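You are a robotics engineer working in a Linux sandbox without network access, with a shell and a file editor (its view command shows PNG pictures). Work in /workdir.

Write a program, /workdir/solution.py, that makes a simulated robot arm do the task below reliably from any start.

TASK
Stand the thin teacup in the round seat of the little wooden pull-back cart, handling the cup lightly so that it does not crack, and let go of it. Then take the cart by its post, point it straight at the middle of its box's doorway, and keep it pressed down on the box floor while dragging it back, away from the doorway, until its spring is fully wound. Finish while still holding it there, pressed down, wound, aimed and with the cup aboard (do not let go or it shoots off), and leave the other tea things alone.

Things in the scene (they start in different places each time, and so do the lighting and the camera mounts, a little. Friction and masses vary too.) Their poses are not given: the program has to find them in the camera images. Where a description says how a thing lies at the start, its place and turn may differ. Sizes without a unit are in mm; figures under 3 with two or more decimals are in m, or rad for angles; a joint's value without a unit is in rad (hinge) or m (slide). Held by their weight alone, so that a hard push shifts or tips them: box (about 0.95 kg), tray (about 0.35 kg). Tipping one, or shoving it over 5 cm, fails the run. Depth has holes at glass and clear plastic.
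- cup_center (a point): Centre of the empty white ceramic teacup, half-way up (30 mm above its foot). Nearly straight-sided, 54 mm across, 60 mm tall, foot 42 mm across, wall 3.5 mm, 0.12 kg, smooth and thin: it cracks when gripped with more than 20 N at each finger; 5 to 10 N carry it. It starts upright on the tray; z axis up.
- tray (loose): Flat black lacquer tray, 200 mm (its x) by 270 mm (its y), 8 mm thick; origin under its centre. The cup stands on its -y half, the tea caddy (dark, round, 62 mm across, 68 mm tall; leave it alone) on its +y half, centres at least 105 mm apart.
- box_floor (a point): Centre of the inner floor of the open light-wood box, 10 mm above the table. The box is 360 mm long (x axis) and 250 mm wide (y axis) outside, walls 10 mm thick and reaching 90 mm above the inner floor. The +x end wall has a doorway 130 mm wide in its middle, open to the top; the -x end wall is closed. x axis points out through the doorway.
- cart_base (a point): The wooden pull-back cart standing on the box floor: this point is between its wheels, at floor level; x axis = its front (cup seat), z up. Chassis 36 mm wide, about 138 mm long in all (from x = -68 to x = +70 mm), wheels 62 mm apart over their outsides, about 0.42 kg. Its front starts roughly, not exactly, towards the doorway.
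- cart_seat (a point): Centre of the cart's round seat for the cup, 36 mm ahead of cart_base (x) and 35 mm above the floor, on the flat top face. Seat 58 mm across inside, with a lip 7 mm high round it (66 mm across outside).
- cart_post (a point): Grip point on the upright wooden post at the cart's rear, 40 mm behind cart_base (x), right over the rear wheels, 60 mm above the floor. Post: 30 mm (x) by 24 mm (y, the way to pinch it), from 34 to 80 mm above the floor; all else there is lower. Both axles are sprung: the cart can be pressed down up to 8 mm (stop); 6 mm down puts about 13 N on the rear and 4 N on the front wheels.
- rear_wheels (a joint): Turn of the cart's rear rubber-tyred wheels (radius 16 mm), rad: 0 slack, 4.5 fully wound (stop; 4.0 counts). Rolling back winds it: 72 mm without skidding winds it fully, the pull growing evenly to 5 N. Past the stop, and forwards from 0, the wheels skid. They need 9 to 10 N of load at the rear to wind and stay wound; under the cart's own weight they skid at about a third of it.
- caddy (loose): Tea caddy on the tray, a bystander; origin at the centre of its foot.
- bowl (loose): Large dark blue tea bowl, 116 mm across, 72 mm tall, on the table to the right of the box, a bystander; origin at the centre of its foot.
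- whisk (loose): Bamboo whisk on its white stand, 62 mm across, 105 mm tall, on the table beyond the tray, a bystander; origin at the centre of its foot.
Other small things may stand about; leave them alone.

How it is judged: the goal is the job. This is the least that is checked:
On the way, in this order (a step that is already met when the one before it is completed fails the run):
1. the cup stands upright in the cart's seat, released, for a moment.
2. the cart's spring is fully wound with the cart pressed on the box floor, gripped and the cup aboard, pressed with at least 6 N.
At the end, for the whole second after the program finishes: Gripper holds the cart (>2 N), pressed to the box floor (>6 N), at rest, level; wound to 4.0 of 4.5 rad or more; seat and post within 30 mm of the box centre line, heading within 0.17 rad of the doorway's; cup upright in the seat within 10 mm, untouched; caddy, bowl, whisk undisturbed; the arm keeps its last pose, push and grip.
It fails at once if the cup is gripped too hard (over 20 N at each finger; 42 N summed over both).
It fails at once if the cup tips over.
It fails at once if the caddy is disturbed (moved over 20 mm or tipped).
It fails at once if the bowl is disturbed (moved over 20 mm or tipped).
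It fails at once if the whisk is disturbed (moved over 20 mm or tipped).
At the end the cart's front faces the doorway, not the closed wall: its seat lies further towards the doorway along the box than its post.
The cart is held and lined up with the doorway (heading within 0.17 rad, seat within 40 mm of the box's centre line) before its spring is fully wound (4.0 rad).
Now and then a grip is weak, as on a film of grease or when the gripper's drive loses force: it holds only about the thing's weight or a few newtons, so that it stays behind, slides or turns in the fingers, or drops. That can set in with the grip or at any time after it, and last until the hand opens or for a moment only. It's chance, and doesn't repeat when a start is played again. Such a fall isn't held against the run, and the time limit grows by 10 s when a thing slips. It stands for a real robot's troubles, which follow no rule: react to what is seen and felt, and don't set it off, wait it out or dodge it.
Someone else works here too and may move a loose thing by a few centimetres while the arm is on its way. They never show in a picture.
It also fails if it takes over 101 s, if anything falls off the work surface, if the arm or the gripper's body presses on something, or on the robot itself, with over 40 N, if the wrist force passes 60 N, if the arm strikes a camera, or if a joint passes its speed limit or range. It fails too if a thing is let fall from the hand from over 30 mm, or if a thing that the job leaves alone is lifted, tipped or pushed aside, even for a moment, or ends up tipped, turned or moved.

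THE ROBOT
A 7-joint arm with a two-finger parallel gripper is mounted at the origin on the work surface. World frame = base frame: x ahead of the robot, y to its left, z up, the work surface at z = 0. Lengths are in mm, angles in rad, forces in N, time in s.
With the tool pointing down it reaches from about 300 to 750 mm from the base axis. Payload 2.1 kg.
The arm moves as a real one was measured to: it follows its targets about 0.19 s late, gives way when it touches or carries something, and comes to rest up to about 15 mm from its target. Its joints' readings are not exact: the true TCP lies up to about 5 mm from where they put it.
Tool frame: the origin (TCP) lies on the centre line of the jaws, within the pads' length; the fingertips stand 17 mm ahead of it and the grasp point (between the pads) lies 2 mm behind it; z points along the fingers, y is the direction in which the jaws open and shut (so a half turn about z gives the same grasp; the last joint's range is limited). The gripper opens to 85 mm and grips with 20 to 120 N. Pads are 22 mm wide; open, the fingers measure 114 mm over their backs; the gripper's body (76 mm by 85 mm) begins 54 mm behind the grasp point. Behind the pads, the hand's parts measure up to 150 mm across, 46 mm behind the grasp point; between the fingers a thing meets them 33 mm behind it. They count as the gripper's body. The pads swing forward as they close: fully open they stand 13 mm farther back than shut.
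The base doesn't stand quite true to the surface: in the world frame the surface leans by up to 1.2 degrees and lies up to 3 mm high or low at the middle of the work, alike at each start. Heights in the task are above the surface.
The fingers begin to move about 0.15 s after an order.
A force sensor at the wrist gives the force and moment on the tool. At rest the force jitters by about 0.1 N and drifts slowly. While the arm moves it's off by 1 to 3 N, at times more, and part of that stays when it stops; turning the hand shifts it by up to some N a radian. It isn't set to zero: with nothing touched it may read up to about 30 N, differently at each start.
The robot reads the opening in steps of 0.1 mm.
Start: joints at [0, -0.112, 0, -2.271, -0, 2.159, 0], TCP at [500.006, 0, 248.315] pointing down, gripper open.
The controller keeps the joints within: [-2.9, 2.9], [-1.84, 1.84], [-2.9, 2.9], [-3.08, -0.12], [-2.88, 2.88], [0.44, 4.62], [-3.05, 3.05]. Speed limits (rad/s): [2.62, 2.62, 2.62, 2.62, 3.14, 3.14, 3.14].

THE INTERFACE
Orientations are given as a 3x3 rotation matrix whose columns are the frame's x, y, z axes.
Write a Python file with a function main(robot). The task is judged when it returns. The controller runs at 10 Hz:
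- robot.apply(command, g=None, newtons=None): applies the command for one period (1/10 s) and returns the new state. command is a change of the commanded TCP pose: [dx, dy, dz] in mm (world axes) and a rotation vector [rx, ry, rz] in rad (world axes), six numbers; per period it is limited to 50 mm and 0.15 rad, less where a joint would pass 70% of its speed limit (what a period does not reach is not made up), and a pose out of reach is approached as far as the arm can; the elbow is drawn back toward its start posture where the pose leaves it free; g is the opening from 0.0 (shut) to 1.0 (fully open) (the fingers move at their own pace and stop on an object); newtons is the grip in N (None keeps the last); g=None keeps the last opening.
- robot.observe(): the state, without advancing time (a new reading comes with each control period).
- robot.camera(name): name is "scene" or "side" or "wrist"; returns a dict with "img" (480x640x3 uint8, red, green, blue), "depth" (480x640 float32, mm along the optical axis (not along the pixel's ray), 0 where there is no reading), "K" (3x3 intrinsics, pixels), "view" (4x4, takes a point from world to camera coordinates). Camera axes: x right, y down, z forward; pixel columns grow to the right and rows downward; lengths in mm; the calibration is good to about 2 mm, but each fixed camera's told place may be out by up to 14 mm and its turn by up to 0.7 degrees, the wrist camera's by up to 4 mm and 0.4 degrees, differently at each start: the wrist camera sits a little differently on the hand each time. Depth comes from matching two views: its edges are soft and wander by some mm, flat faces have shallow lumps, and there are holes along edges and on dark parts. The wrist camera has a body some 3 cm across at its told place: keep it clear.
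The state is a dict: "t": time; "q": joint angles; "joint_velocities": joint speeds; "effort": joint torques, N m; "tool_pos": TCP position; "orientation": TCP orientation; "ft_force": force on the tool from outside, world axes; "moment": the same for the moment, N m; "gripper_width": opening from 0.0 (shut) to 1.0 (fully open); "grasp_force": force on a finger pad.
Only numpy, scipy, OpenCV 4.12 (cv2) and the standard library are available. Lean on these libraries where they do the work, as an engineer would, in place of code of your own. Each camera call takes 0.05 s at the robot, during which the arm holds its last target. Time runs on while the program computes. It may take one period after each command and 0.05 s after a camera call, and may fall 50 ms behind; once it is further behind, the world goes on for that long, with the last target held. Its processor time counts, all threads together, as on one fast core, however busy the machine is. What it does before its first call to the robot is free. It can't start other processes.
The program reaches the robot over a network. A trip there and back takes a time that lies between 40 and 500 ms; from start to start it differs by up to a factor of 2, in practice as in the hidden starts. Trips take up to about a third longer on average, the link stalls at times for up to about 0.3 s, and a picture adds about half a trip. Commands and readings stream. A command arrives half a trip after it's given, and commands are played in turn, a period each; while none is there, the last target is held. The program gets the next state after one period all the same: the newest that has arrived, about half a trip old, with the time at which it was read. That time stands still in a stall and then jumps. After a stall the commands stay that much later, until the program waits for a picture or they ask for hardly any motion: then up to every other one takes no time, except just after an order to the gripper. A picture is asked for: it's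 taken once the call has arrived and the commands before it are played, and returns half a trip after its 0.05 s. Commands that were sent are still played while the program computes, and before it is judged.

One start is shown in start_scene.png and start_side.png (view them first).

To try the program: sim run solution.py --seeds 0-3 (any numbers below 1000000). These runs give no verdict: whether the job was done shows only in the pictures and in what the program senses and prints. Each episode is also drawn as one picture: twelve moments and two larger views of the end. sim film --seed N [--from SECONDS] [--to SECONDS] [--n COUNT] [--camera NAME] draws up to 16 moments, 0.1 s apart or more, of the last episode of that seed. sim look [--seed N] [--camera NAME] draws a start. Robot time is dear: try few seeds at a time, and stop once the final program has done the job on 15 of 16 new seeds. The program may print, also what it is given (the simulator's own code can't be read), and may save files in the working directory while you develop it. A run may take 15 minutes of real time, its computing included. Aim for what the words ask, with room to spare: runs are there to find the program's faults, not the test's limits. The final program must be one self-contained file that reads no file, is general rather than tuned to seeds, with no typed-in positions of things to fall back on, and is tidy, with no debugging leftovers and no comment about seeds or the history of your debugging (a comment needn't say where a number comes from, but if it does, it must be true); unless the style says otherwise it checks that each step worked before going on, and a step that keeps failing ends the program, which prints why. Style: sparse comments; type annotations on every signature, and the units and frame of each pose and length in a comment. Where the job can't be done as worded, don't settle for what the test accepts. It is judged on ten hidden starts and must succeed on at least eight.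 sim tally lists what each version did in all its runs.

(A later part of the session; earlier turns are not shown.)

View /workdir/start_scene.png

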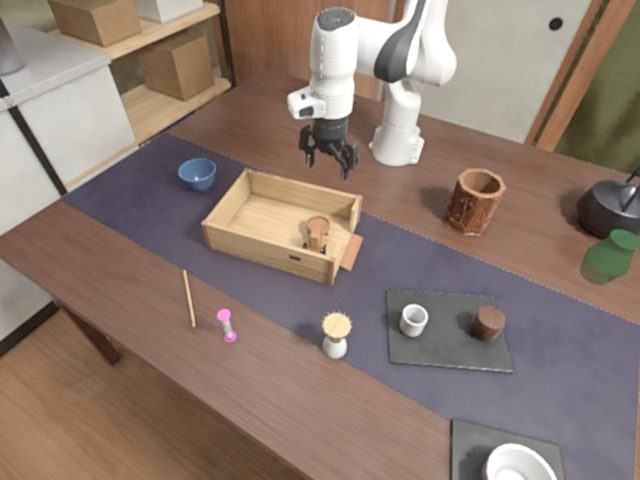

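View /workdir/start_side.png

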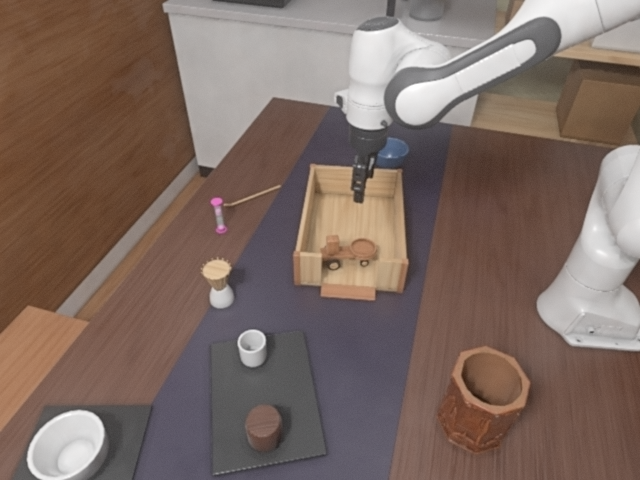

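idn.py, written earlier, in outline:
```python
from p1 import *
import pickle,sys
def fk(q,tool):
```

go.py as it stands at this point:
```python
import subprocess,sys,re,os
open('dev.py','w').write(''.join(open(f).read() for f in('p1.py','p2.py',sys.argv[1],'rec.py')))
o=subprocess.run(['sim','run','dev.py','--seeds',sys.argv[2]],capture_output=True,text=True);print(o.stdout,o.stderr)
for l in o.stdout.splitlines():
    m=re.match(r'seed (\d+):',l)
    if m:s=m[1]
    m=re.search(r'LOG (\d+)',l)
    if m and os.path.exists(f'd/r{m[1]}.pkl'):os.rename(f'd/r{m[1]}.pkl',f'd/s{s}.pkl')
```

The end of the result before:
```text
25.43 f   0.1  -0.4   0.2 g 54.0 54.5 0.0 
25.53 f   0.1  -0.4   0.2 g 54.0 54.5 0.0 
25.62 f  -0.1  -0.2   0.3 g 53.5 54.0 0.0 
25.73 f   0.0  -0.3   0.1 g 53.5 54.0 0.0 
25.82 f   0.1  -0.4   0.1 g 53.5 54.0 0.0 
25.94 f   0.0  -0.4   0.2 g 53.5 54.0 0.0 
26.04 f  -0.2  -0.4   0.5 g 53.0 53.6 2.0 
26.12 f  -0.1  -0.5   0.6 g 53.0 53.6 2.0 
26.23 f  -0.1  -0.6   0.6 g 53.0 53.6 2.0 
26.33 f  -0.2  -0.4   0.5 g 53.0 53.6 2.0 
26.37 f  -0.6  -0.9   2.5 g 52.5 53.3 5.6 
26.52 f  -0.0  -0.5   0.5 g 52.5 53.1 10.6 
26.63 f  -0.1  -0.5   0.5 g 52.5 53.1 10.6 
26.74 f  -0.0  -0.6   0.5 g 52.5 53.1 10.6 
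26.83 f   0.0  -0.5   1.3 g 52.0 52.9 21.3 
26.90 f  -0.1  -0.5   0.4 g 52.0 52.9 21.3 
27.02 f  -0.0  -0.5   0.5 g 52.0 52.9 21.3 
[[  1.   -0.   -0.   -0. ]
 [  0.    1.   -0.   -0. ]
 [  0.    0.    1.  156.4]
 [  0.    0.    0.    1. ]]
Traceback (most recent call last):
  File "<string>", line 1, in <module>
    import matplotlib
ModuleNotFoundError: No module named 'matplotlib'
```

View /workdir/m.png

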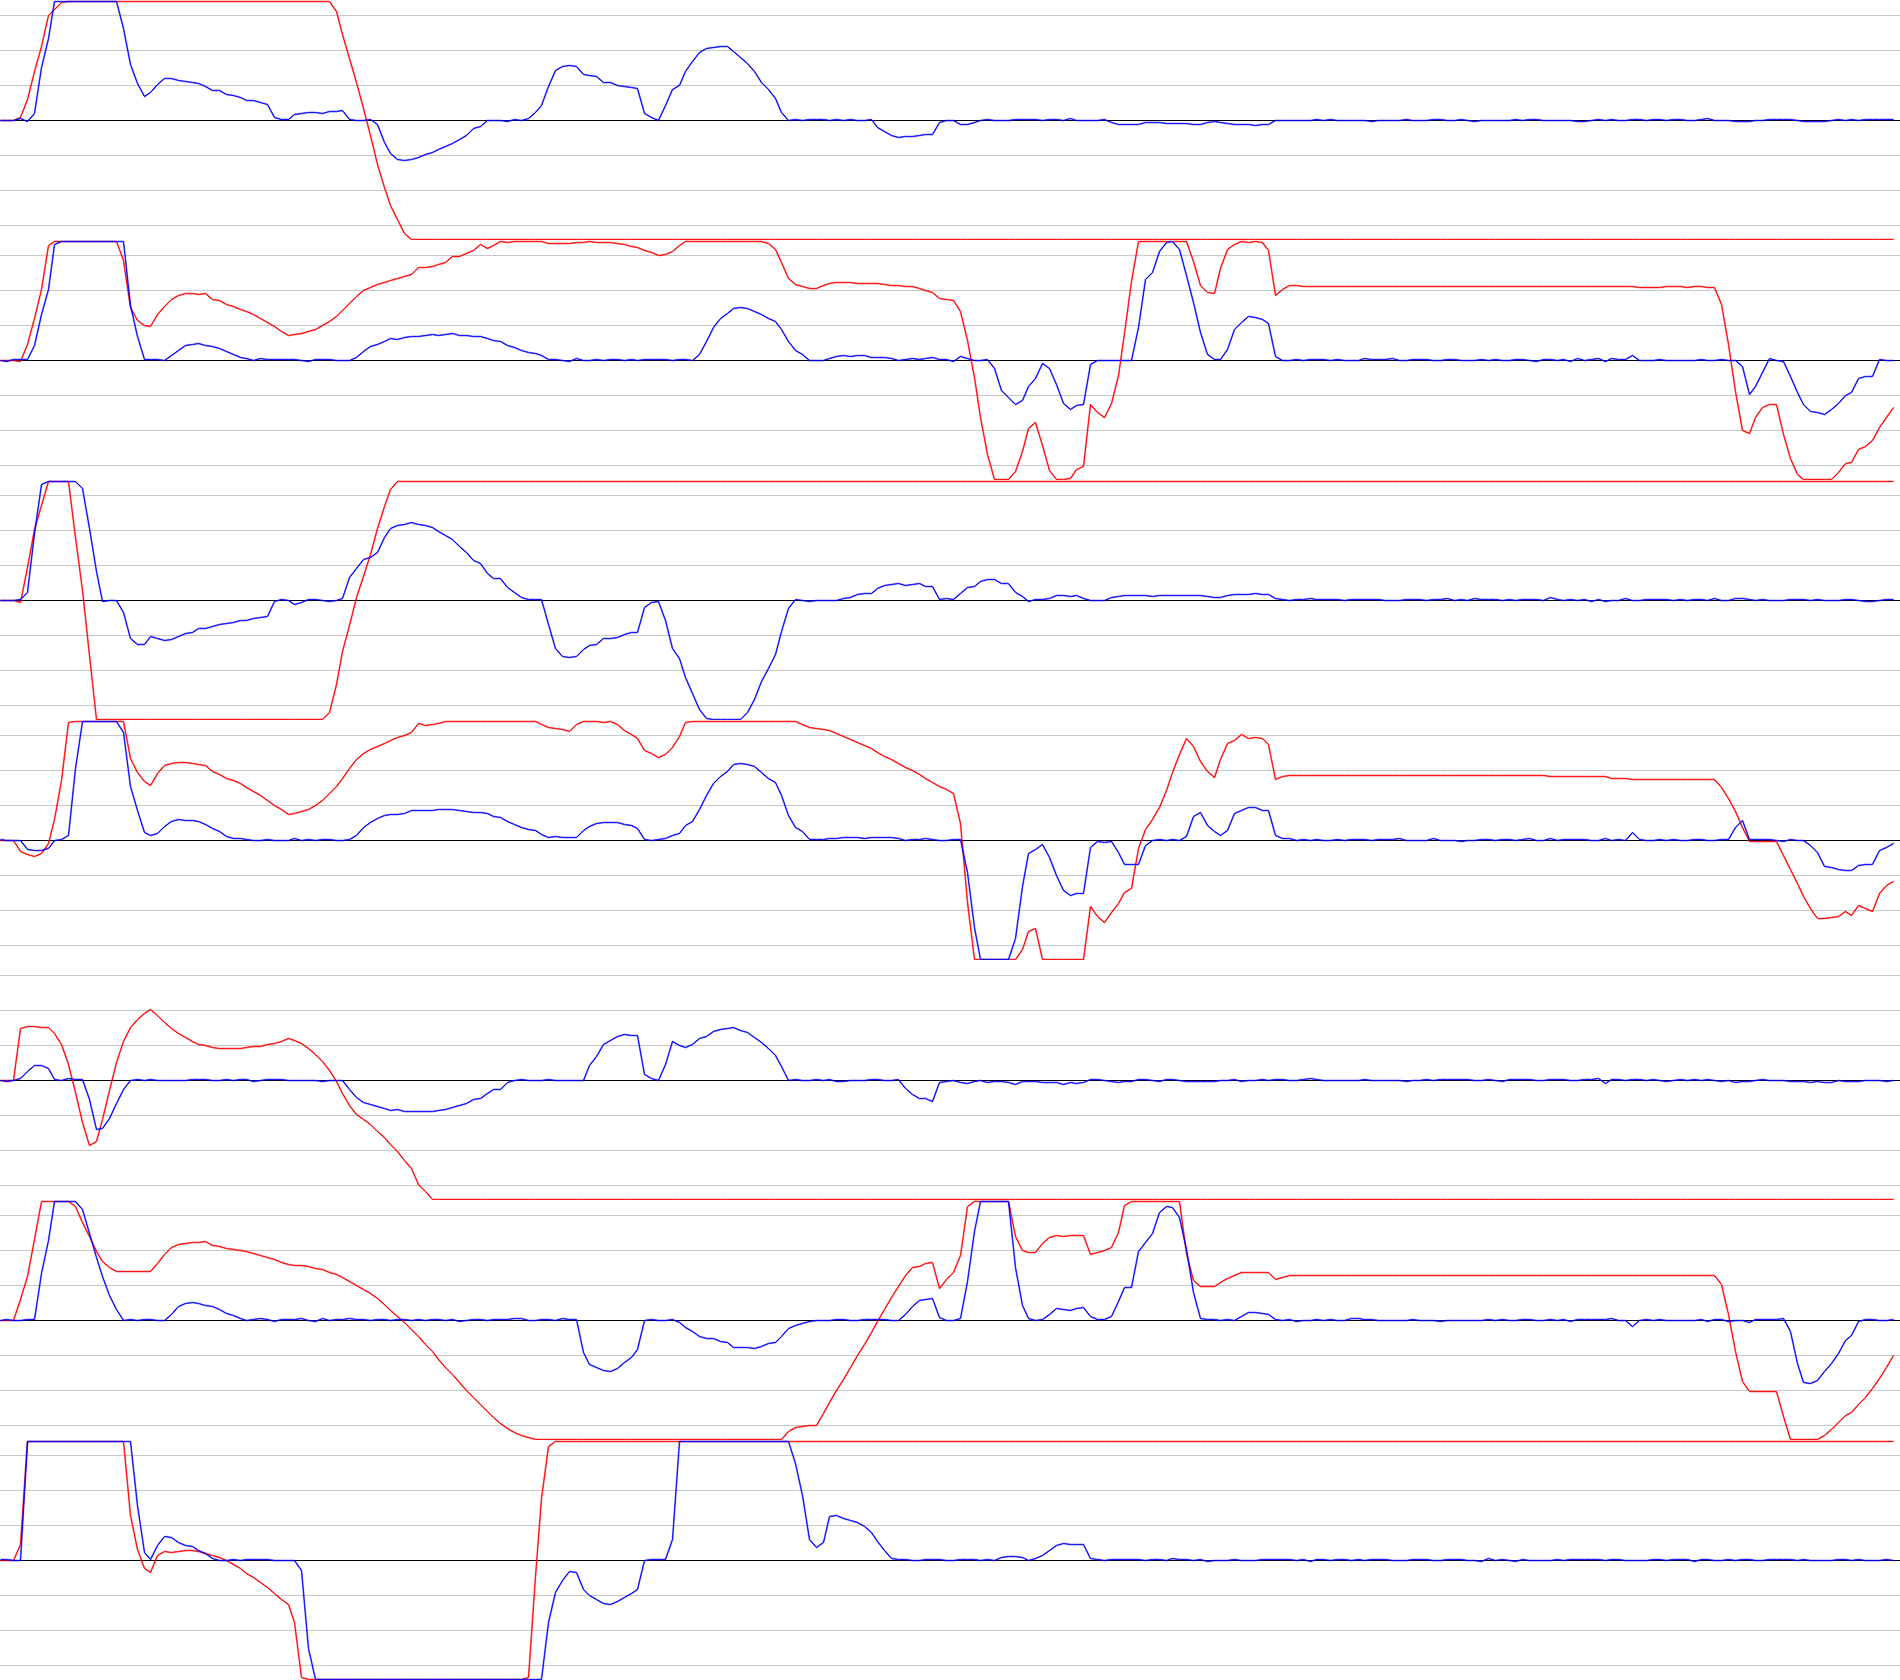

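```bash
cd /workdir; cat > idn2.py <<'E'
from idn import *
np.set_printoptions(precision=4,suppress=True,linewidth=160)
tool=np.eye(4);tool[2,3]=156.4
L=pickle.load(open(f'd/s{sys.argv[1]}.pkl','rb'));S=L['s'];tb=L['c'][-1]['table']
if len(sys.argv)>2:S=[s for s in S if s['t']<float(sys.argv[2])]
t=np.array([s['t'] for s in S]);V=np.array([s['joint_velocities'] for s in S]);Q=np.array([s['q'] for s in S])
seg=np.r_[0,np.cumsum(np.diff(t)>.33)];tc=t.copy();i=np.arange(len(t))
for k in set(seg):m=seg==k;tc[m]=i[m]*.1+np.median(t[m]-i[m]*.1)
C=np.array([np.r_[s['goal']+s['trim'][:3],s['trim'][3:],s['yaw']] for s in S]);Js=np.array([fk(q,tool)[1] for q in Q])
print(Q[::25])
for d in(.2,.25,.3,.35):
    Cd=np.array([np.interp(t-d,tc,c) for c in C.T]).T
    r=np.array([np.r_[c[:3]-s['pos'],Rotation.from_matrix(tb[:3,:3]@Rotation.from_rotvec(c[3:6]).as_matrix()@pointing_down(c[6])@s['orientation'].T).as_rotvec()] for c,s in zip(Cd,S)])
    E=np.einsum('nij,nj->ni',np.linalg.pinv(Js),r);print(d)
    for j in range(7):
        m=(abs(V[:,j])>.008)&(abs(V[:,j])<.25);A=np.c_[np.sign(V[m,j]),V[m,j],np.ones(m.sum())];x=np.linalg.lstsq(A,E[m,j],rcond=None)[0];print('  ',j+1,m.sum(),x,np.std(A@x-E[m,j]).round(4))
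E
python3 idn2.py 2
```

```text
[[-0.     -0.1122  0.     -2.2725 -0.      2.1593  0.    ]
 [ 0.3352  0.2277  0.1362 -2.0897 -0.0203  2.3092  1.7826]
 [ 0.4088  0.2445  0.0732 -2.0714 -0.0203  2.3265  1.6116]
 [ 0.3515  0.3118  0.2473 -1.9895 -0.0992  2.3265 -0.9861]
 [ 0.4708  0.3167  0.1216 -1.9577 -0.0235  2.2678 -1.1893]
 [ 0.5803  0.3947 -0.084  -1.8335  0.0594  2.2206  0.1694]
 [ 0.5531  0.3755 -0.0365 -2.0007  0.034   2.3795  0.1859]
 [ 0.5452  0.4361 -0.0231 -2.0773  0.0276  2.52    0.2058]
 [ 0.5358  0.4855 -0.0132 -2.0349  0.0272  2.5267  0.2058]
 [ 0.5348  0.4855 -0.0122 -2.0349  0.0272  2.5267  0.2058]
 [ 0.5345  0.4857 -0.0119 -2.0339  0.0271  2.5267  0.2058]
 [ 0.533   0.4102 -0.0114 -2.0626  0.0229  2.4695  0.2058]]
0.2
   1 96 [ 0.0025  0.2434 -0.0063] 0.0103
   2 107 [ 0.0231  0.2258 -0.0045] 0.0073
   3 114 [-0.0051  0.3266  0.0089] 0.0097
   4 121 [0.0197 0.283  0.0028] 0.0109
   5 64 [ 0.015   0.1203 -0.0041] 0.0044
   6 91 [ 0.0244  0.2219 -0.0032] 0.0108
   7 52 [0.0101 0.3255 0.0029] 0.0171
0.25
   1 96 [ 0.0024  0.1948 -0.0047] 0.0085
   2 107 [ 0.0227  0.1898 -0.0047] 0.0058
   3 114 [-0.0039  0.2583  0.0071] 0.0082
   4 121 [0.0191 0.2451 0.0032] 0.0091
   5 64 [ 0.0141  0.0882 -0.0037] 0.004
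   6 91 [ 0.0237  0.1855 -0.0036] 0.0092
   7 52 [0.0115 0.2352 0.0022] 0.0107
0.3
   1 96 [ 0.0023  0.1468 -0.0031] 0.0068
   2 107 [ 0.0224  0.1526 -0.0048] 0.0047
   3 114 [-0.0028  0.1907  0.0053] 0.0067
   4 121 [0.0187 0.204  0.0035] 0.008
   5 64 [ 0.0131  0.0564 -0.0032] 0.0036
   6 91 [ 0.0231  0.1467 -0.0039] 0.008
   7 52 [0.0128 0.1467 0.0014] 0.0056
0.35
   1 96 [ 0.0023  0.0967 -0.0015] 0.0052
   2 107 [ 0.022   0.1098 -0.0049] 0.0043
   3 114 [-0.0017  0.124   0.0036] 0.0053
   4 121 [0.0186 0.1571 0.0037] 0.0077
   5 64 [ 0.0123  0.0179 -0.0025] 0.0032
   6 91 [ 0.0227  0.1043 -0.004 ] 0.0074
   7 52 [0.0134 0.0825 0.001 ] 0.0045
```

```bash
cd /workdir; cat >> idn2.py <<'E'
Cd=np.array([np.interp(t-.27,tc,c) for c in C.T]).T
r=np.array([np.r_[c[:3]-s['pos'],Rotation.from_matrix(tb[:3,:3]@Rotation.from_rotvec(c[3:6]).as_matrix()@pointing_down(c[6])@s['orientation'].T).as_rotvec()] for c,s in zip(Cd,S)])
E=np.einsum('nij,nj->ni',np.linalg.pinv(Js),r)
Tq=np.array([s['effort'] for s in S]);m=(t>2.7)&(abs(V).max(1)<.15)
for j in (1,3,5):
    A=np.c_[E[m][:,[1,3,5]],V[m,j],Q[m][:,[1,3,5]],np.ones(m.sum())];x=np.linalg.lstsq(A,Tq[m,j],rcond=None)[0];print('K',j+1,x,np.std(A@x-Tq[m,j]))
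for k in np.flatnonzero(abs(V).max(1)<.02)[::5]:print('R',round(t[k],1),E[k],Tq[k].round(2))
E
python3 idn2.py 2 | grep -E '^(K|R)'
```

```text
K 2 [109.338  -28.1823  -7.5244 -22.5146 -29.26    -0.5781   9.6965 -54.3862] 0.291098051935648
K 4 [-53.7371  79.2339  19.4601  -5.3611 -16.4433  15.0839   4.5115  46.9889] 0.15898300192573184
K 6 [-29.8489  33.5831  41.4207  -3.0282  -5.3066   5.4588   5.4467   2.4345] 0.06748296951119372
R 0.8 [ 0.0008 -0.0002 -0.0007 -0.0033  0.0147  0.0058  0.0044] [ -0.31 -26.71  -0.54  23.03   0.63   2.51   0.06]
R 5.4 [ 0.0026  0.0078  0.0003  0.0075 -0.0085  0.0155 -0.0029] [  0.7  -37.34  -0.02  22.5    0.33   3.07  -0.07]
R 11.2 [-0.0013  0.0058  0.0038  0.0223  0.0086 -0.0283 -0.0076] [  0.68 -40.17   0.81  23.39   1.28   1.82  -0.26]
R 16.0 [ 0.0026  0.01   -0.001   0.0051 -0.007   0.0201 -0.0007] [ -1.01 -42.61   0.26  23.34  -0.08   3.16  -0.01]
R 18.7 [ 0.0057 -0.018  -0.0034 -0.022  -0.01    0.0228  0.0123] [ -0.92 -40.99   0.64  20.79  -0.16   3.25   0.26]
R 21.6 [-0.0007  0.0172  0.0016  0.018  -0.0021  0.0151 -0.0074] [ -1.04 -41.79   0.89  20.46  -0.29   3.25  -0.1 ]
R 22.1 [-0.0007  0.017   0.0015  0.0174 -0.0023  0.0151 -0.0073] [ -1.02 -41.65   0.94  20.52  -0.24   3.18  -0.02]
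R 22.6 [-0.0005  0.017   0.0014  0.0174 -0.0025  0.0151 -0.0072] [ -0.94 -41.62   0.9   20.46  -0.25   3.22  -0.07]
R 23.1 [-0.0004  0.017   0.0013  0.0173 -0.0027  0.0151 -0.007 ] [ -1.03 -41.56   0.79  20.45  -0.29   3.16  -0.09]
R 23.6 [-0.0003  0.017   0.0012  0.0174 -0.0028  0.0151 -0.0069] [ -1.04 -41.64   0.89  20.43  -0.26   3.19  -0.05]
R 24.1 [-0.0002  0.017   0.0011  0.0174 -0.003   0.0151 -0.0069] [ -0.95 -41.64   0.93  20.42  -0.27   3.2   -0.06]
R 24.6 [-0.0002  0.017   0.001   0.0173 -0.0031  0.0151 -0.0068] [ -0.99 -41.6    0.89  20.42  -0.24   3.33  -0.04]
R 25.1 [-0.0001  0.017   0.001   0.0173 -0.0031  0.0151 -0.0067] [ -0.95 -41.6    0.95  20.47  -0.32   3.24  -0.09]
R 25.6 [-0.0001  0.017   0.0008  0.0172 -0.0033  0.0151 -0.0067] [ -1.04 -41.52   0.85  20.41  -0.27   3.23  -0.07]
R 26.1 [-0.0001  0.017   0.0008  0.017  -0.0033  0.0151 -0.0066] [ -1.   -41.6    0.9   20.4   -0.31   3.2   -0.07]
R 26.6 [-0.0001  0.0169  0.0008  0.0167 -0.0033  0.015  -0.0066] [ -0.99 -41.58   0.87  20.33  -0.31   3.19  -0.09]
R 27.1 [-0.0001  0.0168  0.0008  0.0163 -0.0033  0.015  -0.0066] [ -0.98 -41.53   0.9   20.32  -0.31   3.13  -0.06]
R 27.6 [-0.0001  0.0168  0.0008  0.0163 -0.0033  0.015  -0.0066] [ -1.01 -41.53   0.87  20.3   -0.28   3.15  -0.07]
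R 28.6 [-0.0001  0.0103  0.0008  0.0136 -0.0036  0.0112 -0.007 ] [ -1.04 -41.96   0.83  20.46  -0.3    3.14  -0.05]
R 29.4 [-0.     -0.0214  0.0004 -0.0032 -0.0048 -0.0215 -0.0079] [ -0.98 -44.51   0.86  20.65  -0.22   2.27  -0.13]
```

```bash
cd /workdir; cat > x3.py <<'E'

def main(robot):
    arm=Arm(robot);arm.calibrate();cl=arm.survey('scene');rng=np.random.default_rng(1)
    c=np.array([520,-60,200.]);arm.correct=lambda *a:None
    for i in range(20):
        arm.move(c+rng.uniform(-1,1,3)*[50,60,35],rng.uniform(-.3,.3),speed=60);arm.step(12)
E
python3 go.py x3.py 3; cat > idn3.py <<'E'
exec(open('idn2.py').read().split("print(Q")[0])
def resid(d):
    Cd=np.array([np.interp(t-d,tc,c) for c in C.T]).T
    return np.array([np.r_[(c[:3]-s['pos'])/1000,Rotation.from_matrix(tb[:3,:3]@Rotation.from_rotvec(c[3:6]).as_matrix()@pointing_down(c[6])@s['orientation'].T).as_rotvec()] for c,s in zip(Cd,S)])
Js[:,:3]/=1000;r=resid(.3);E=np.einsum('nij,nj->ni',np.linalg.pinv(Js),r);Tq=np.array([s['effort'] for s in S])
still=np.array([k>8 and abs(C[k]-C[k-6]).max()<1e-9 for k in i]);m=still&(abs(V).max(1)<.03);print(m.sum())
FX=np.einsum('nij,ni->nj',Js[:,:3],r[:,:3]);FR=np.einsum('nij,ni->nj',Js[:,3:],r[:,3:])
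G=np.c_[np.sin(Q[:,1]),np.cos(Q[:,1]),np.sin(Q[:,1]-Q[:,3]),np.cos(Q[:,1]-Q[:,3]),Q[:,1]-Q[:,3]-Q[:,5],np.ones(len(Q))]
for j in(1,3,5):
    A=np.c_[E[:,j],FX[:,j],FR[:,j],V[:,j],G[:,j-1:],Q[:,2]**2][m];x=np.linalg.lstsq(A,Tq[m,j],rcond=None)[0];print(j+1,x[:4],np.std(A@x-Tq[m,j]))
Kq=np.array([40,30,50,25,35,25,10])
for kx,kr in((200,15),(400,15),(750,15)):
    T=Kq*E+kx*FX+kr*FR;print(kx)
    for j in range(7):
        k=still&(abs(V[:,j])>.003)&(abs(V).max(1)<.06);A=np.c_[np.sign(V[k,j]),np.ones(k.sum())];x=np.linalg.lstsq(A,T[k,j],rcond=None)[0];print('  ',j+1,k.sum(),x,np.std(A@x-T[k,j]).round(3))
T=Kq*E+400*FX+15*FR
for k in np.flatnonzero(still[:-1]&~still[1:]):print(T[k].round(2),np.sign(Q[k]-Q[k-14]).astype(int),(r[k]*1000).round(1))
E
python3 idn3.py 3
```

```text
seed 3: ran (50.97 s)
  peaks (forces smoothed over 0.04 s; joint_speed as a share of its limit): {'wrist_N': 0.52, 'joint_speed': 0.3}
  printed:
    LOG 323798 shift [-0.29 -0.22  0.  ]
seed 3 drawn, picture: /workdir/pics/film_4_3.png
1 run
 
123
2 [ 48.5047 375.047   10.9922  -5.4016] 0.04791683008422954
4 [  1.6452 424.3411  -1.892   -9.0781] 0.03687039279528196
6 [ 18.6976 133.8942  20.4856  -0.4193] 0.03537042819903258
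200
   1 20 [ 0.3299 -0.0621] 0.162
   2 23 [ 0.7027 -0.4509] 0.177
   3 0 [0. 0.] nan
   4 31 [0.5794 0.3689] 0.244
   5 0 [0. 0.] nan
   6 22 [ 0.8806 -0.0115] 0.033
   7 60 [ 0.3482 -0.0658] 0.034
400
   1 20 [ 0.5614 -0.1884] 0.156
   2 23 [ 0.6756 -0.743 ] 0.2
   3 0 [0. 0.] nan
   4 31 [0.8017 0.6384] 0.398
   5 0 [0. 0.] nan
   6 22 [0.8401 0.0519] 0.12
   7 60 [ 0.3482 -0.0658] 0.034
750
   1 20 [ 0.9667 -0.4095] 0.197
   2 23 [ 0.6281 -1.2542] 0.247
   3 0 [0. 0.] nan
   4 31 [1.1906 1.1101] 0.671
   5 0 [0. 0.] nan
   6 22 [0.7693 0.1629] 0.281
   7 60 [ 0.3482 -0.0658] 0.034
[-0.22 -0.45 -0.24  1.38 -0.94  1.18 -0.38] [-1  1 -1 -1 -1  1 -1] [  5.3  -2.4   0.4 -10.4 -14.4  19. ]
[-0.8  -1.15 -0.66  0.12 -0.88 -1.07  0.25] [-1 -1 -1  1  1 -1  1] [ -4.8  -2.5   5.4 -11.5  11.7  -6.3]
[-0.54 -0.03 -0.56  1.17 -0.73 -0.73 -0.38] [-1  1 -1  1 -1 -1 -1] [ 1.  -3.6  2.6 -4.4 17.6 15.7]
[ 0.27 -1.57  0.31  0.14 -0.32  0.82  0.23] [ 1 -1  1 -1  1  1  1] [ -1.1   1.2   3.4  -9.2 -20.5  -4.5]
[-0.62 -1.5  -0.55  0.15 -0.64  0.84  0.24] [-1 -1 -1 -1  1  1  1] [ -1.3  -2.3   3.2 -12.2 -19.7  -6.2]
[-0.55  0.07 -0.58  1.15 -0.71 -0.71 -0.39] [-1  1 -1  1 -1 -1 -1] [ 1.6 -3.5  2.1 -4.7 17.3 15.9]
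[ 0.23  0.09  0.08  1.23 -0.5  -0.67  0.26] [ 1  1  1  1  1 -1  1] [ 2.4  0.5  2.  -9.3 16.4 -5.5]
[ 0.47 -1.41  0.59  0.21 -0.16  0.88  0.23] [ 1 -1  1 -1 -1  1  1] [ -0.6   2.2   2.8  -6.7 -21.2  -4.1]
[-0.57 -0.09 -0.59  1.24 -0.83 -0.49 -0.38] [ 1  1 -1  1 -1  1 -1] [ 2.3 -3.6  2.4 -8.2 13.  16.2]
[-0.83 -1.36 -0.64  0.2  -0.78  0.87  0.24] [-1 -1 -1 -1  1  1  1] [ -0.9  -3.2   2.7 -13.2 -20.   -6.3]
[ 0.41  0.02  0.42  1.18 -0.69 -0.69 -0.38] [ 1  1  1  1  1 -1 -1] [ 2.1  0.1  2.3 -8.8 16.5 19.2]
[-0.41  0.01 -0.44  1.15 -0.72 -0.72 -0.38] [-1  1 -1  1 -1 -1 -1] [ 1.7 -2.9  2.2 -6.1 16.9 16.3]
[ 0.47 -1.1   0.62 -0.49 -0.15 -0.73  0.24] [ 1 -1  1 -1 -1 -1  1] [-5.2  2.5  4.  -6.5  2.4 -4.9]
[-0.21 -0.54 -0.11  0.96 -0.43  1.12  0.24] [ 1  1  1 -1  1  1  1] [  3.8  -0.8   0.4  -8.5 -15.8  -5.9]
[ 0.42  0.04  0.42  1.24 -0.66 -0.7  -0.38] [ 1  1 -1  1 -1 -1 -1] [ 2.1  0.2  2.4 -9.  16.6 18.9]
[-0.46 -1.52 -0.45  0.13 -0.98  0.81 -0.38] [-1 -1 -1 -1  1  1 -1] [ -1.9  -2.9   3.2 -13.8 -18.1  17.9]
[ 0.48 -0.31  0.34  1.95 -0.34  1.2   0.25] [ 1  1  1  1 -1  1  1] [  7.6   0.5   0.4  -9.9 -10.3  -4.6]
[ 0.16 -0.31 -0.05  0.29 -0.75  1.01  0.25] [ 1  1  1 -1 -1  1  1] [  2.2   0.1  -0.6 -13.9 -16.   -3.2]
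[-0.58 -1.52 -0.69  0.96 -0.27 -0.92  0.24] [-1 -1 -1  1 -1 -1  1] [-2.5 -1.7  6.9 -2.8 11.6 -9.3]
numpy/_core/_methods.py:222: RuntimeWarning: Degrees of freedom <= 0 for slice
  ret = _var(a, axis=axis, dtype=dtype, out=out, ddof=ddof,
numpy/_core/_methods.py:180: RuntimeWarning: invalid value encountered in divide
  arrmean = um.true_divide(arrmean, div, out=arrmean,
numpy/_core/_methods.py:214: RuntimeWarning: invalid value encountered in scalar divide
  ret = ret.dtype.type(ret / rcount)
```

```bash
cd /workdir; cat > idn4.py <<'E'
import sys
R=[]
for sd in('2','3'):
    sys.argv=['',sd]+(['25.5'] if sd=='2' else [])
    exec(open('idn3.py').read().split("still=")[0])
    for k in range(12,len(S)):
        if abs(C[k-2]-C[k-7]).max()<1e-9 and abs(V[k]).max()<.03 and k%3==0 or (t[k]-t[k-1]>.4):
            sg=[]
            for j in range(7):
                mv=np.flatnonzero(abs(V[max(0,k-25):k+1,j])>.008);sg.append(np.sign(V[max(0,k-25)+mv[-1],j]) if len(mv) and mv[-1]>min(k,25)-12 else 0)
            R.append((Js[k],E[k],S[k]['orientation'][:,2],sg))
J,E,Z,SG=[np.array(x) for x in zip(*R)]
def tq(Lz,kx,kr,Kq):
    Jv=J[:,:3]+np.cross(J[:,3:],-Lz*Z[:,:,None],axis=1)
    return Kq*E+np.einsum('nij,nik,nk->nj',Jv,Jv,E)*kx+np.einsum('nij,nik,nk->nj',J[:,3:],J[:,3:],E)*kr
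out=[]
for Lz in(0,.08,.156,.21,.263):
  for kx in(200,300,400,550,750,1000):
    for kr in(5,10,15,25):
        T=tq(Lz,kx,kr,np.array([40,30,50,25,35,25,10]));X=[]
        for j in range(7):
            m=SG[:,j]!=0;A=np.c_[SG[m,j],np.ones(m.sum())];x=np.linalg.lstsq(A,T[m,j],rcond=None)[0];X.append([*x,np.median(abs(A@x-T[m,j]))/abs(x[0])])
        X=np.array(X);out.append((X[[0,1,3,5],2].sum(),Lz,kx,kr,X.T))
for o in sorted(out,key=lambda o:o[0])[:5]:print(*o[:4]);print(o[4].round(2))
E
python3 idn4.py
```

```text
0.44791163481374024 0.156 550 15
[[ 0.63  0.95  0.52  0.81  0.48  0.69  0.3 ]
 [ 0.21 -0.93  0.17  0.83 -0.12  0.05 -0.08]
 [ 0.18  0.11  0.33  0.13  0.25  0.03  0.06]]
0.45827131402055415 0.08 200 5
[[ 0.28  0.56  0.22  0.58  0.4   0.63  0.19]
 [ 0.02 -0.41  0.01  0.39 -0.05 -0.06 -0.02]
 [ 0.15  0.11  0.36  0.15  0.24  0.05  0.1 ]]
0.462075953263549 0.156 400 10
[[ 0.48  0.81  0.39  0.73  0.43  0.64  0.25]
 [ 0.16 -0.7   0.12  0.63 -0.09 -0.01 -0.05]
 [ 0.15  0.1   0.33  0.16  0.25  0.05  0.06]]
0.4793861430046756 0.156 300 10
[[ 0.38  0.73  0.3   0.63  0.42  0.66  0.25]
 [ 0.13 -0.56  0.11  0.5  -0.09 -0.04 -0.05]
 [ 0.15  0.12  0.32  0.14  0.25  0.07  0.06]]
0.4866840831787976 0.156 550 10
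[[ 0.63  0.92  0.52  0.87  0.43  0.61  0.25]
 [ 0.19 -0.91  0.15  0.81 -0.09  0.04 -0.05]
 [ 0.13  0.12  0.34  0.18  0.25  0.06  0.06]]
```

```bash
cd /workdir; cat > p2.py <<'E'


# -------------------------------------------------------------------- motion

# Modified DH rows: a (m), d (m), alpha (quarter turns).
LINKS = [(0, 0.333, 0), (0, 0, -1), (0, 0.316, 1), (0.0825, 0, 1),
         (-0.0825, 0.384, -1), (0, 0, 1), (0.088, 0.107, 1)]
FLANGE_TO_TCP = 0.1564  # m, along the tool's z axis
# The arm is modelled as springs at its joints and flange, with dry friction in the joints.
JOINT_SPRINGS = np.array([40, 30, 50, 25, 35, 25, 10.0])  # N m / rad
FLANGE_SPRINGS = np.array([500, 500, 500, 15, 15, 15.0])  # N / m, N m / rad
FRICTION = np.array([0.5, 0.82, 0.42, 0.7, 0.42, 0.65, 0.29])  # N m
SAG = np.array([0.12, -0.85, 0.1, 0.75, -0.1, 0.05, -0.08])  # N m


def jacobians(q: Array) -> list[Array]:
    """At the flange and at the TCP; m and rad, world frame."""
    pose, axes, origins = np.eye(4), [], []
    for (a, d, alpha), angle in zip(LINKS, q):
        ca, sa, c, s = 1 - abs(alpha), alpha, np.cos(angle), np.sin(angle)
        pose = pose @ [[c, -s, 0, a], [s * ca, c * ca, -sa, -d * sa], [s * sa, c * sa, ca, d * ca], [0, 0, 0, 1]]
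        axes.append(pose[:3, 2])
        origins.append(pose[:3, 3])
    tips = origins[-1], origins[-1] + FLANGE_TO_TCP * axes[-1]
    return [np.hstack([np.cross(axes, tip - origins), axes]).T for tip in tips]


class Arm:
    """The robot in the table frame, with its friction, sag and load made up for."""

    def __init__(self, robot: Any) -> None:
        self.robot = robot
        self.state = robot.observe()
        self.table = np.eye(4)  # pose of the table frame, mm, world frame
        self.lens_shift = np.zeros(3)  # mm, tool frame
        self.sent_pos = np.array(self.state["tool_pos"])  # mm, world frame
        self.sent_rot = np.array(self.state["orientation"])  # world frame
        self.goal = self.pos  # TCP, mm, table frame
        self.yaw = bearing(self.rot[:, 0])  # goal, rad, table frame, not wrapped
        self.trim = np.zeros(6)  # mm and rotation vector, table frame
        self.sense = np.zeros(7)  # the way each joint last went, -1 to 1
        self.push = np.zeros(3)  # force that the TCP is to exert, N, table frame
        self.opening = JAW_SPAN  # mm
        self.newtons = 20.0
        self.watch: Optional[Callable[[], None]] = None  # called after each period

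    @property
    def time(self) -> float:
        return self.state["t"]

    @property
    def pos(self) -> Array:
        """TCP, mm, table frame."""
        return (self.state["tool_pos"] - self.table[:3, 3]) @ self.table[:3, :3]

    @property
    def rot(self) -> Array:
        """Tool orientation, table frame."""
        return self.table[:3, :3].T @ self.state["orientation"]

    @property
    def force(self) -> Array:
        """Wrist force with its unknown offset, N, table frame."""
        return self.state["ft_force"] @ self.table[:3, :3]

    @property
    def width(self) -> float:
        """Gap between the pads, mm."""
        return self.state["gripper_width"] * JAW_SPAN

    @property
    def squeeze(self) -> float:
        return self.state["grasp_force"]

    def error(self) -> Array:
        """Goal less pose: mm and rotation vector, table frame."""
        turn = Rotation.from_matrix(pointing_down(self.yaw) @ self.rot.T)
        return np.r_[self.goal - self.pos, turn.as_rotvec()]

    def lead(self) -> Array:
        """How far the target has to lie beyond the goal: mm and rotation vector, table frame."""
        flange, tcp = jacobians(self.state["q"])
        stiffness = np.diag(JOINT_SPRINGS) + flange.T * FLANGE_SPRINGS @ flange
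        torque = SAG + FRICTION * self.sense + self.push @ tcp[:3]
        return tcp @ np.linalg.solve(stiffness, torque) * [1e3, 1e3, 1e3, 1, 1, 1] + self.trim

    def lean(self, motion: Array) -> None:
        """Note which way the joints go for a motion in mm and rad, table frame."""
        tcp = jacobians(self.state["q"])[1]
        turns = np.linalg.pinv(tcp) @ (motion / [1e3, 1e3, 1e3, 1, 1, 1])
        self.sense = np.clip(self.sense + turns / 0.003, -1, 1)

    def step(self) -> None:
        tilt, lead = self.table[:3, :3], self.lead()
        pos = tilt @ (self.goal + lead[:3]) + self.table[:3, 3]
        rot = tilt @ Rotation.from_rotvec(lead[3:]).as_matrix() @ pointing_down(self.yaw)
        shift = pos - self.sent_pos
        turn = Rotation.from_matrix(rot @ self.sent_rot.T).as_rotvec()
        shift /= max(1.0, np.linalg.norm(shift) / 45)
        turn /= max(1.0, np.linalg.norm(turn) / 0.14)
        self.sent_pos = self.sent_pos + shift
        self.sent_rot = Rotation.from_rotvec(turn).as_matrix() @ self.sent_rot
        self.state = self.robot.apply(np.r_[shift, turn].tolist(), g=self.opening / JAW_SPAN, newtons=self.newtons)
        if self.watch:
            self.watch()

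    def wait(self, seconds: float, until: Callable[[], bool] = lambda: False) -> None:
        end = self.time + seconds
        while self.time < end and not until():
            self.step()

    def rest(self) -> None:
        self.wait(0.45)
        self.wait(0.8, lambda: np.abs(self.state["joint_velocities"]).max() < 0.04)

    def move(self, goal: Array, yaw: Optional[float] = None, speed: float = 220.0, spin: float = 0.8,
             pivot: float = 0.0) -> None:
        """Take the TCP to goal (mm, table frame) at a mean speed (mm/s) and spin (rad/s).

        The point at x = pivot (mm, tool frame) goes in a straight line.
        """
        first_yaw, yaw = self.yaw, self.yaw if yaw is None else yaw
        start = self.goal + at(pivot * along(first_yaw), 0)
        shift, turn = goal + at(pivot * along(yaw), 0) - start, yaw - first_yaw
        length = np.linalg.norm(shift)
        count = int(np.ceil(10 * max(length / speed, abs(turn) / spin, np.sqrt(length / 150), 0.2)))
        for i in range(1, count + 1):
            share = (1 - np.cos(np.pi * i / count)) / 2
            next_yaw = first_yaw + share * turn
            next_goal = start + share * shift - at(pivot * along(next_yaw), 0)
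            self.lean(np.r_[next_goal - self.goal, 0, 0, next_yaw - self.yaw])
            self.trim *= np.exp(-np.linalg.norm(next_goal - self.goal) / 80)
            self.goal, self.yaw = next_goal, next_yaw
            self.step()

    def settle(self, tolerance: float = 2.0) -> None:
        """Come to rest, and trim while the TCP is over tolerance (mm) from its goal."""
        self.rest()
        for _ in range(3):
            error = self.error()
            if np.abs(error[:3]).max() < tolerance and np.abs(error[3:]).max() < 0.025:
                return
            self.lean(error)
            self.trim += 0.7 * np.clip(error, -8, 8)
            self.rest()

    def mean_force(self) -> Array:
        readings = []
        for _ in range(3):
            self.step()
            readings.append(self.force)
        return np.mean(readings, axis=0)

    def calibrate(self) -> None:
        """Find the table frame and the wrist camera's offset; the arm is at rest with its hand open."""
        shot = self.robot.camera("wrist")
        cloud = make_cloud(shot, np.linalg.inv(shot["view"]))
        table = fit_table(cloud.points)
        cloud.points = (cloud.points - self.pos) @ self.rot
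        self.lens_shift = camera_shift(cloud)
        self.table = table
        self.goal = self.pos

    def look(self) -> Cloud:
        shot = self.robot.camera("wrist")
        self.state = self.robot.observe()
        pose = np.linalg.inv(shot["view"] @ self.table)
        pose[:3, 3] -= self.rot @ self.lens_shift
        return make_cloud(shot, pose)

    def survey(self, name: str) -> Cloud:
        """A fixed camera's cloud, levelled on the table that it sees."""
        shot = self.robot.camera(name)
        pose = np.linalg.inv(shot["view"])
        return make_cloud(shot, np.linalg.inv(fit_table(make_cloud(shot, pose).points)) @ pose)
E
cat > p3.py <<'E'


# ------------------------------------------------------------------- the job

CUP_GRIP = 36.0  # mm, TCP above the cup's foot
CUP_SQUEEZE = 7.5  # N
PAD_STIFFNESS = 21.0  # N of squeeze per mm of ordered opening
POST_GRIP = 64.0  # mm, TCP above the box floor
POST_WIDTH = 24.0  # mm
POST_TO_BASE = 40.0  # mm along the cart
SUSPENSION = 8.0  # mm
CUP_WEIGHT, CART_WEIGHT = 1.2, 5.3  # N, the cart with the cup aboard
WHEEL_LOAD = 23.0  # N on the floor while winding
CLEAR_HEIGHT = 165.0  # mm, TCP, table frame: a held cup passes over the walls
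LENS_BACK = 45.0  # mm along the tool's -x axis, where the camera sees past the fingers


def in_range(yaw: float, xy: Array) -> bool:
    """Whether the last joint allows this yaw at xy (mm, table frame)."""
    return abs(yaw - bearing(xy)) < 2.65


def roomiest_yaw(cloud: Cloud, tcp: Array, wanted: float) -> float:
    """A yaw near the wanted one that keeps the hand clear with the cup at tcp (mm, table frame)."""
    p = layer(cloud, cloud.solid, tcp[2] - 20, tcp[2] + 85)
    p = thin(p[within(p, tcp, 120) & ~within(p, tcp, 38)], 1500) - tcp
    upper = p[:, 2:] > 32
    half = np.where(upper, [38, 75], [18, 56])  # mm, tool frame: the body, the fingers

    def merit(yaw: float) -> float:
        gaps = (np.abs(p[:, :2] @ turn2(yaw)) - half).max(1)
        return np.sort(np.r_[gaps, [25.0] * 5])[4] - 4 * abs(yaw - wanted)

    return max((yaw for yaw in wanted + 0.1 * np.arange(-31, 32) if in_range(yaw, tcp)), key=merit)


def plan_turn(cart: Cart, box: Box) -> tuple[float, float]:
    """Tool yaws (table frame) for taking the post and for the aimed cart, if it can be with the camera over the cup."""
    plans = []
    for flip, penalty in ((np.pi, 0.0), (0.0, 1.0)):
        for laps in (-1, 0, 1):
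            first, last = wrap(cart.yaw + flip) + 2 * np.pi * laps, wrap(box.yaw + flip)
            if in_range(first, cart.post) and in_range(last, box.centre):
                plans.append((abs(last - first) + penalty, first, last))
    if not plans:
        raise Failure("the wrist cannot turn the cart to the doorway")
    return min(plans)[1:]


class Job:
    def __init__(self, robot: Any) -> None:
        self.arm = Arm(robot)
        self.box: Optional[Box] = None
        self.cart: Optional[Cart] = None
        self.cup: Optional[Array] = None  # xy where it was last known, mm, table frame
        self.regrip_time = 0.0

    def run(self) -> None:
        self.arm.calibrate()
        self.survey()
        self.overview(False)
        self.pick_cup()
        self.place_cup()
        self.overview(True)
        self.take_post()
        self.aim()
        self.wind()

    def survey(self) -> None:
        for name in ("scene", "side"):
            cloud = self.arm.survey(name)
            if self.box is None:
                self.box = find_box(cloud, self.arm.pos[:2], 350, np.arange(-np.pi, np.pi, np.pi / 45))
            if self.cup is None:
                self.cup = find_cup(cloud, self.arm.pos[:2], 550, TRAY_HEIGHT)
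            if self.box is not None and self.cup is not None:
                return
        raise Failure("the box or the cup is not in view")

    def overview(self, laden: bool) -> None:
        arm = self.arm
        yaw = plan_turn(self.cart, self.box)[0] if laden else arm.yaw
        centre = (self.cart.post + self.cart.seat) / 2 if laden else self.box.centre
        arm.move(at(centre + LENS_BACK * along(yaw), 210 if laden else 280), yaw)
        arm.rest()
        cloud = arm.look()
        self.box = find_box(cloud, self.box.centre, 60, self.box.yaw + 0.06 * np.arange(-4, 5)) or refine_box(cloud, self.box)
        self.cart = find_cart(cloud, self.box.centre, 190, self.box.floor, laden)
        self.box_cloud = cloud
        print(arm.time, self.box, self.cart)

    def pick_cup(self) -> None:
        arm = self.arm
        wanted = float(np.clip(plan_turn(self.cart, self.box)[0] / 2, -0.9, 1.3))
        arm.move(at(self.cup + LENS_BACK * along(wanted), CLEAR_HEIGHT), wanted)
        arm.rest()
        cloud = arm.look()
        cup = find_cup(cloud, self.cup, 90, TRAY_HEIGHT)
        foot = support_height(cloud, cup, 42, TRAY_HEIGHT)
        yaw = roomiest_yaw(cloud, at(cup, foot + CUP_GRIP), wanted)
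        arm.move(at(cup, foot + CUP_HEIGHT + 28), yaw, speed=120)
        arm.settle(4)
        cup = find_cup(arm.look(), cup, 60, foot)
        arm.move(at(cup, foot + CUP_GRIP), speed=55)
        arm.settle(1.5)
        cloud = arm.look()
        print(arm.time, self.cup, cup, find_cup(cloud, cup, 60, foot), arm.pos, foot, yaw, self.held_cup(cloud))
        self.pinch()
        arm.watch = self.tend_cup
        arm.push = at(np.zeros(2), CUP_WEIGHT)
        arm.move(arm.goal + [0, 0, 18], speed=40)
        arm.rest()
        print(arm.time, self.held_cup(arm.look()), arm.squeeze, arm.width)

    def held_cup(self, cloud: Cloud) -> Optional[Array]:
        """From the TCP to the middle of the foot of the cup between the fingers; mm, table frame."""
        tcp = self.arm.pos
        p = layer(cloud, cloud.pale & cloud.flat, tcp[2] - 15, tcp[2] + 35)
        p = p[within(p, tcp, 42) & (np.abs((p - tcp) @ self.arm.rot[:, 1]) < 24)]
        if len(p) < 50:
            return None
        centre, seen = fit_ring(p, tcp, RIM_RADIUS)
        return at(centre, np.median(p[:, 2]) - CUP_HEIGHT) - tcp if seen > 0.2 else None

    def adjust_pinch(self) -> None:
        """The gripper's least force would crack the cup, so the squeeze is set through the opening."""
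        arm = self.arm
        arm.opening = max(arm.opening - (CUP_SQUEEZE - arm.squeeze) / PAD_STIFFNESS, arm.width - 0.5)
        self.regrip_time = arm.time

    def pinch(self) -> None:
        arm = self.arm
        arm.opening, arm.newtons = CUP_WIDTH + 1.5, 20.0
        arm.wait(1.6, lambda: arm.width < arm.opening + 0.2)
        arm.step()
        for _ in range(16):
            if abs(arm.squeeze - CUP_SQUEEZE) < 1.5:
                return
            width, squeeze = arm.width, arm.squeeze
            self.adjust_pinch()
            arm.wait(1.0, lambda: abs(arm.width - width) > 0.15 or abs(arm.squeeze - squeeze) > 0.8)
            if arm.squeeze > 0:
                arm.wait(0.1)
        raise Failure("no light grip on the cup")

    def tend_cup(self) -> None:
        arm = self.arm
        if abs(arm.squeeze - CUP_SQUEEZE) > 2.5 and arm.time > self.regrip_time + 0.9:
            self.adjust_pinch()

    def place_cup(self) -> None:
        arm, cart = self.arm, self.cart
        yaw = roomiest_yaw(self.box_cloud, at(cart.seat, cart.floor + SEAT_HEIGHT + CUP_GRIP), plan_turn(cart, self.box)[0])
        arm.move(at(arm.goal, CLEAR_HEIGHT), speed=110)
        arm.move(at(cart.seat + 60 * along(yaw), CLEAR_HEIGHT), yaw, speed=170)
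        arm.rest()
        cloud = arm.look()
        floor = support_height(cloud, cart.seat, 100, cart.floor)
        seat, foot = find_seat(cloud, cart.seat, floor), self.held_cup(cloud)
        print(arm.time, seat, floor, foot, yaw)
        arm.move(at(seat, floor + SEAT_HEIGHT + 55) - foot, speed=100)
        arm.move(at(seat, floor + SEAT_HEIGHT + 20) - foot, speed=60)
        arm.settle(2)
        cloud = arm.look()
        print(arm.time, find_seat(cloud, seat, floor), support_height(cloud, cart.seat, 100, cart.floor), self.held_cup(cloud))
        arm.move(at(seat, floor + SEAT_HEIGHT - 1) - foot, speed=22)
        arm.settle(2)
        cloud = arm.look()
        print(arm.time, find_seat(cloud, seat, floor), self.held_cup(cloud), arm.error())
        arm.watch, arm.push = None, np.zeros(3)
        arm.opening = 72
        arm.wait(1.2, lambda: arm.width > 68)
        arm.move(at(arm.goal, 140), speed=70)

    def take_post(self) -> None:
        arm, cart = self.arm, self.cart
        yaw, self.aimed_yaw = plan_turn(cart, self.box)
        arm.opening = 50
        arm.move(at(cart.post, cart.floor + POST_TOP + 40), yaw, speed=120)
        arm.settle(3)
        cloud = arm.look()
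        post = find_post(cloud, cart.post, 60, cart.floor + POST_TOP)
        print(arm.time, post, find_cart(cloud, cart.post, 60, cart.floor, True), yaw)
        post = at(cart.post, cart.floor + POST_TOP) if post is None else post
        arm.move(post - [0, 0, POST_TOP - POST_GRIP], speed=55)
        arm.settle(1.5)
        arm.opening, arm.newtons = 0.0, 90.0
        arm.wait(1.6, lambda: arm.squeeze > 40)
        arm.wait(0.2)
        arm.look()
        self.stand = arm.pos[2]

    def aim(self) -> None:
        arm, box = self.arm, self.box
        pivot = POST_TO_BASE * np.sign(np.cos(self.aimed_yaw - box.yaw))
        arm.push = at(np.zeros(2), CART_WEIGHT)
        height = self.stand + 14
        arm.move(at(arm.goal, height), speed=25)
        arm.settle(3)
        arm.look()
        base = box.local(arm.goal[:2] + pivot * along(arm.yaw))
        roomy = np.clip(base, [-75, -20], [75, 20])
        if np.any(roomy != base):
            arm.move(at(box.place(*roomy) - pivot * along(arm.yaw), height), speed=50)
        arm.move(at(box.place(np.clip(roomy[0], 30, 60) - POST_TO_BASE, 0), height), self.aimed_yaw, speed=50, spin=0.65, pivot=pivot)
        arm.settle(2)
        print(arm.time, refine_box(arm.look(), box))

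    def wind(self) -> None:
        arm, box = self.arm, self.box
        hanging = arm.mean_force()
        back = -along(box.yaw)
        arm.move(at(arm.goal, self.stand - SUSPENSION), speed=25)
        for push in np.linspace(CART_WEIGHT, CART_WEIGHT - WHEEL_LOAD, 8):
            arm.push[2] = push
            arm.step()
        arm.rest()
        start = arm.pos

        def bear_down() -> None:
            arm.push[2] -= 0.08 * (WHEEL_LOAD - (arm.force - hanging)[2])
            arm.push[:2] = back * 5 * np.clip((arm.goal - start)[:2] @ back / FULL_WIND, 0, 1)

        arm.watch = bear_down
        arm.wait(0.6)
        arm.move(at(start[:2] + (FULL_WIND + 10) * back, arm.goal[2]), speed=22)
        arm.rest()
        print(arm.time, (arm.pos - start)[:2] @ back, arm.mean_force() - hanging, arm.pos[2] - self.stand, back, arm.error())
        print(arm.time, refine_box(arm.look(), box))
        arm.survey("side"), arm.survey("scene")


def main(robot: Any) -> None:
    Job(robot).run()
E
python3 go.py p3.py 0,4
```

```text
seed 0: ran (68.08 s, 0.23 s of it while the program computed)
  peaks (forces smoothed over 0.04 s; joint_speed as a share of its limit): {'wrist_N': 20.0, 'joint_speed': 0.29}
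  printed:
    3.3667 Box(centre=array([ 549.33, -141.35]), yaw=np.float64(1.3694523032116415), floor=7.80834174156189) Cart(post=array([557.67, -79.94]), seat=array([ 546.35, -153.87]), floor=7.778618574142456)
    13.9083 [350.97 393.46] [362.81 389.26] [361.84 389.33] [361.99 388.9   46.92] 10.745607852935791 0.7094234834625937 [  0.06   0.61 -36.88]
    22.85 [ -0.15   0.02 -37.21] 7.879639430902898 52.25409836065573
    29.5333 [ 548.56 -150.8 ] 7.53361439704895 [ -0.12  -0.32 -37.19] 1.4188469669251873
    34.1167 [ 547.81 -150.53] 7.246493577957153 [ -0.24   0.23 -37.08]
    37.325 None [ -0.13  -0.09 -37.12] [-0.25 -0.12 -0.   -0.    0.    0.  ]
    41.0417 Box(centre=array([ 551.57, -139.85]), yaw=np.float64(1.3745897238193923), floor=7.814643859863281) Cart(post=array([560.6 , -80.61]), seat=array([ 550.22, -151.76]), floor=7.778002738952637)
    43.0167 [560.56 -80.46  87.48] Cart(post=array([560.56, -80.46]), seat=array([ 549.72, -151.64]), floor=7.967090368270874) 1.4258394540983037
    56.8583 Box(centre=array([ 548.56, -139.29]), yaw=np.float64(1.3650618496823412), floor=7.537466287612915)
    64.7833 68.05089392638975 [ 0.89  9.06 23.09] -7.313692112005953 [-0.19 -0.98] [ -1.66 -13.72  -0.69  -0.02  -0.    -0.01]
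    65.0833 Box(centre=array([ 547.38, -137.81]), yaw=np.float64(1.3750054010961854), floor=6.377241849899292)
    LOG 302901 shift [ 2.15 -1.4   0.  ]
seed 4: ran (57.03 s, 0.28 s of it while the program computed)
  peaks (forces smoothed over 0.04 s; joint_speed as a share of its limit): {'wrist_N': 21.1, 'joint_speed': 0.42}
  printed:
    3.2667 Box(centre=array([ 635.78, -110.55]), yaw=np.float64(1.4015788257891346), floor=8.231918811798096) Cart(post=array([ 660.19, -165.58]), seat=array([691.28, -96.22]), floor=8.232412338256836)
    14.1917 [447.02 424.56] [457.71 428.3 ] [456.9  429.28] [458.82 428.21  46.82] 9.724199771881104 -0.9 [ -1.69   0.7  -36.41]
    19.55 [ -0.41   0.59 -36.54] 6.814327756874263 54.04566744730678
    26.4333 [691.47 -93.89] 8.245011806488037 [  0.86  -0.01 -36.53] -2.6922762933068753
    29.4417 [692.1  -94.36] 8.766777992248535 [  0.69   0.8  -36.88]
    31.3583 None [  0.78   0.39 -36.79] [ 1.02  1.   -1.07  0.01 -0.01 -0.  ]
    34.9583 Box(centre=array([ 633.93, -109.76]), yaw=np.float64(1.4045963624332192), floor=7.9025585651397705) Cart(post=array([ 661.92, -161.85]), seat=array([687.75, -94.13]), floor=8.013822555541992)
    37.1917 [ 663.02 -160.45   88.3 ] Cart(post=array([ 663.02, -160.45]), seat=array([688.31, -93.1 ]), floor=8.500493049621582) -1.9351157352914568
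    45.9333 Box(centre=array([ 635.36, -110.  ]), yaw=np.float64(1.402790052956127), floor=8.773651123046875)
    53.95 68.32711571390082 [ 0.58  8.5  23.58] -6.269856120302222 [-0.17 -0.99] [ -2.3  -13.35  -1.73  -0.01   0.    -0.01]
    54.25 Box(centre=array([ 635.3 , -109.98]), yaw=np.float64(1.4092134138178078), floor=7.686686038970947)
    LOG 274953 shift [-0.65 -0.12  0.  ]
seed 0 drawn, picture: /workdir/pics/film_6_0.png
seed 4 drawn, picture: /workdir/pics/film_6_4.png
2 run
```

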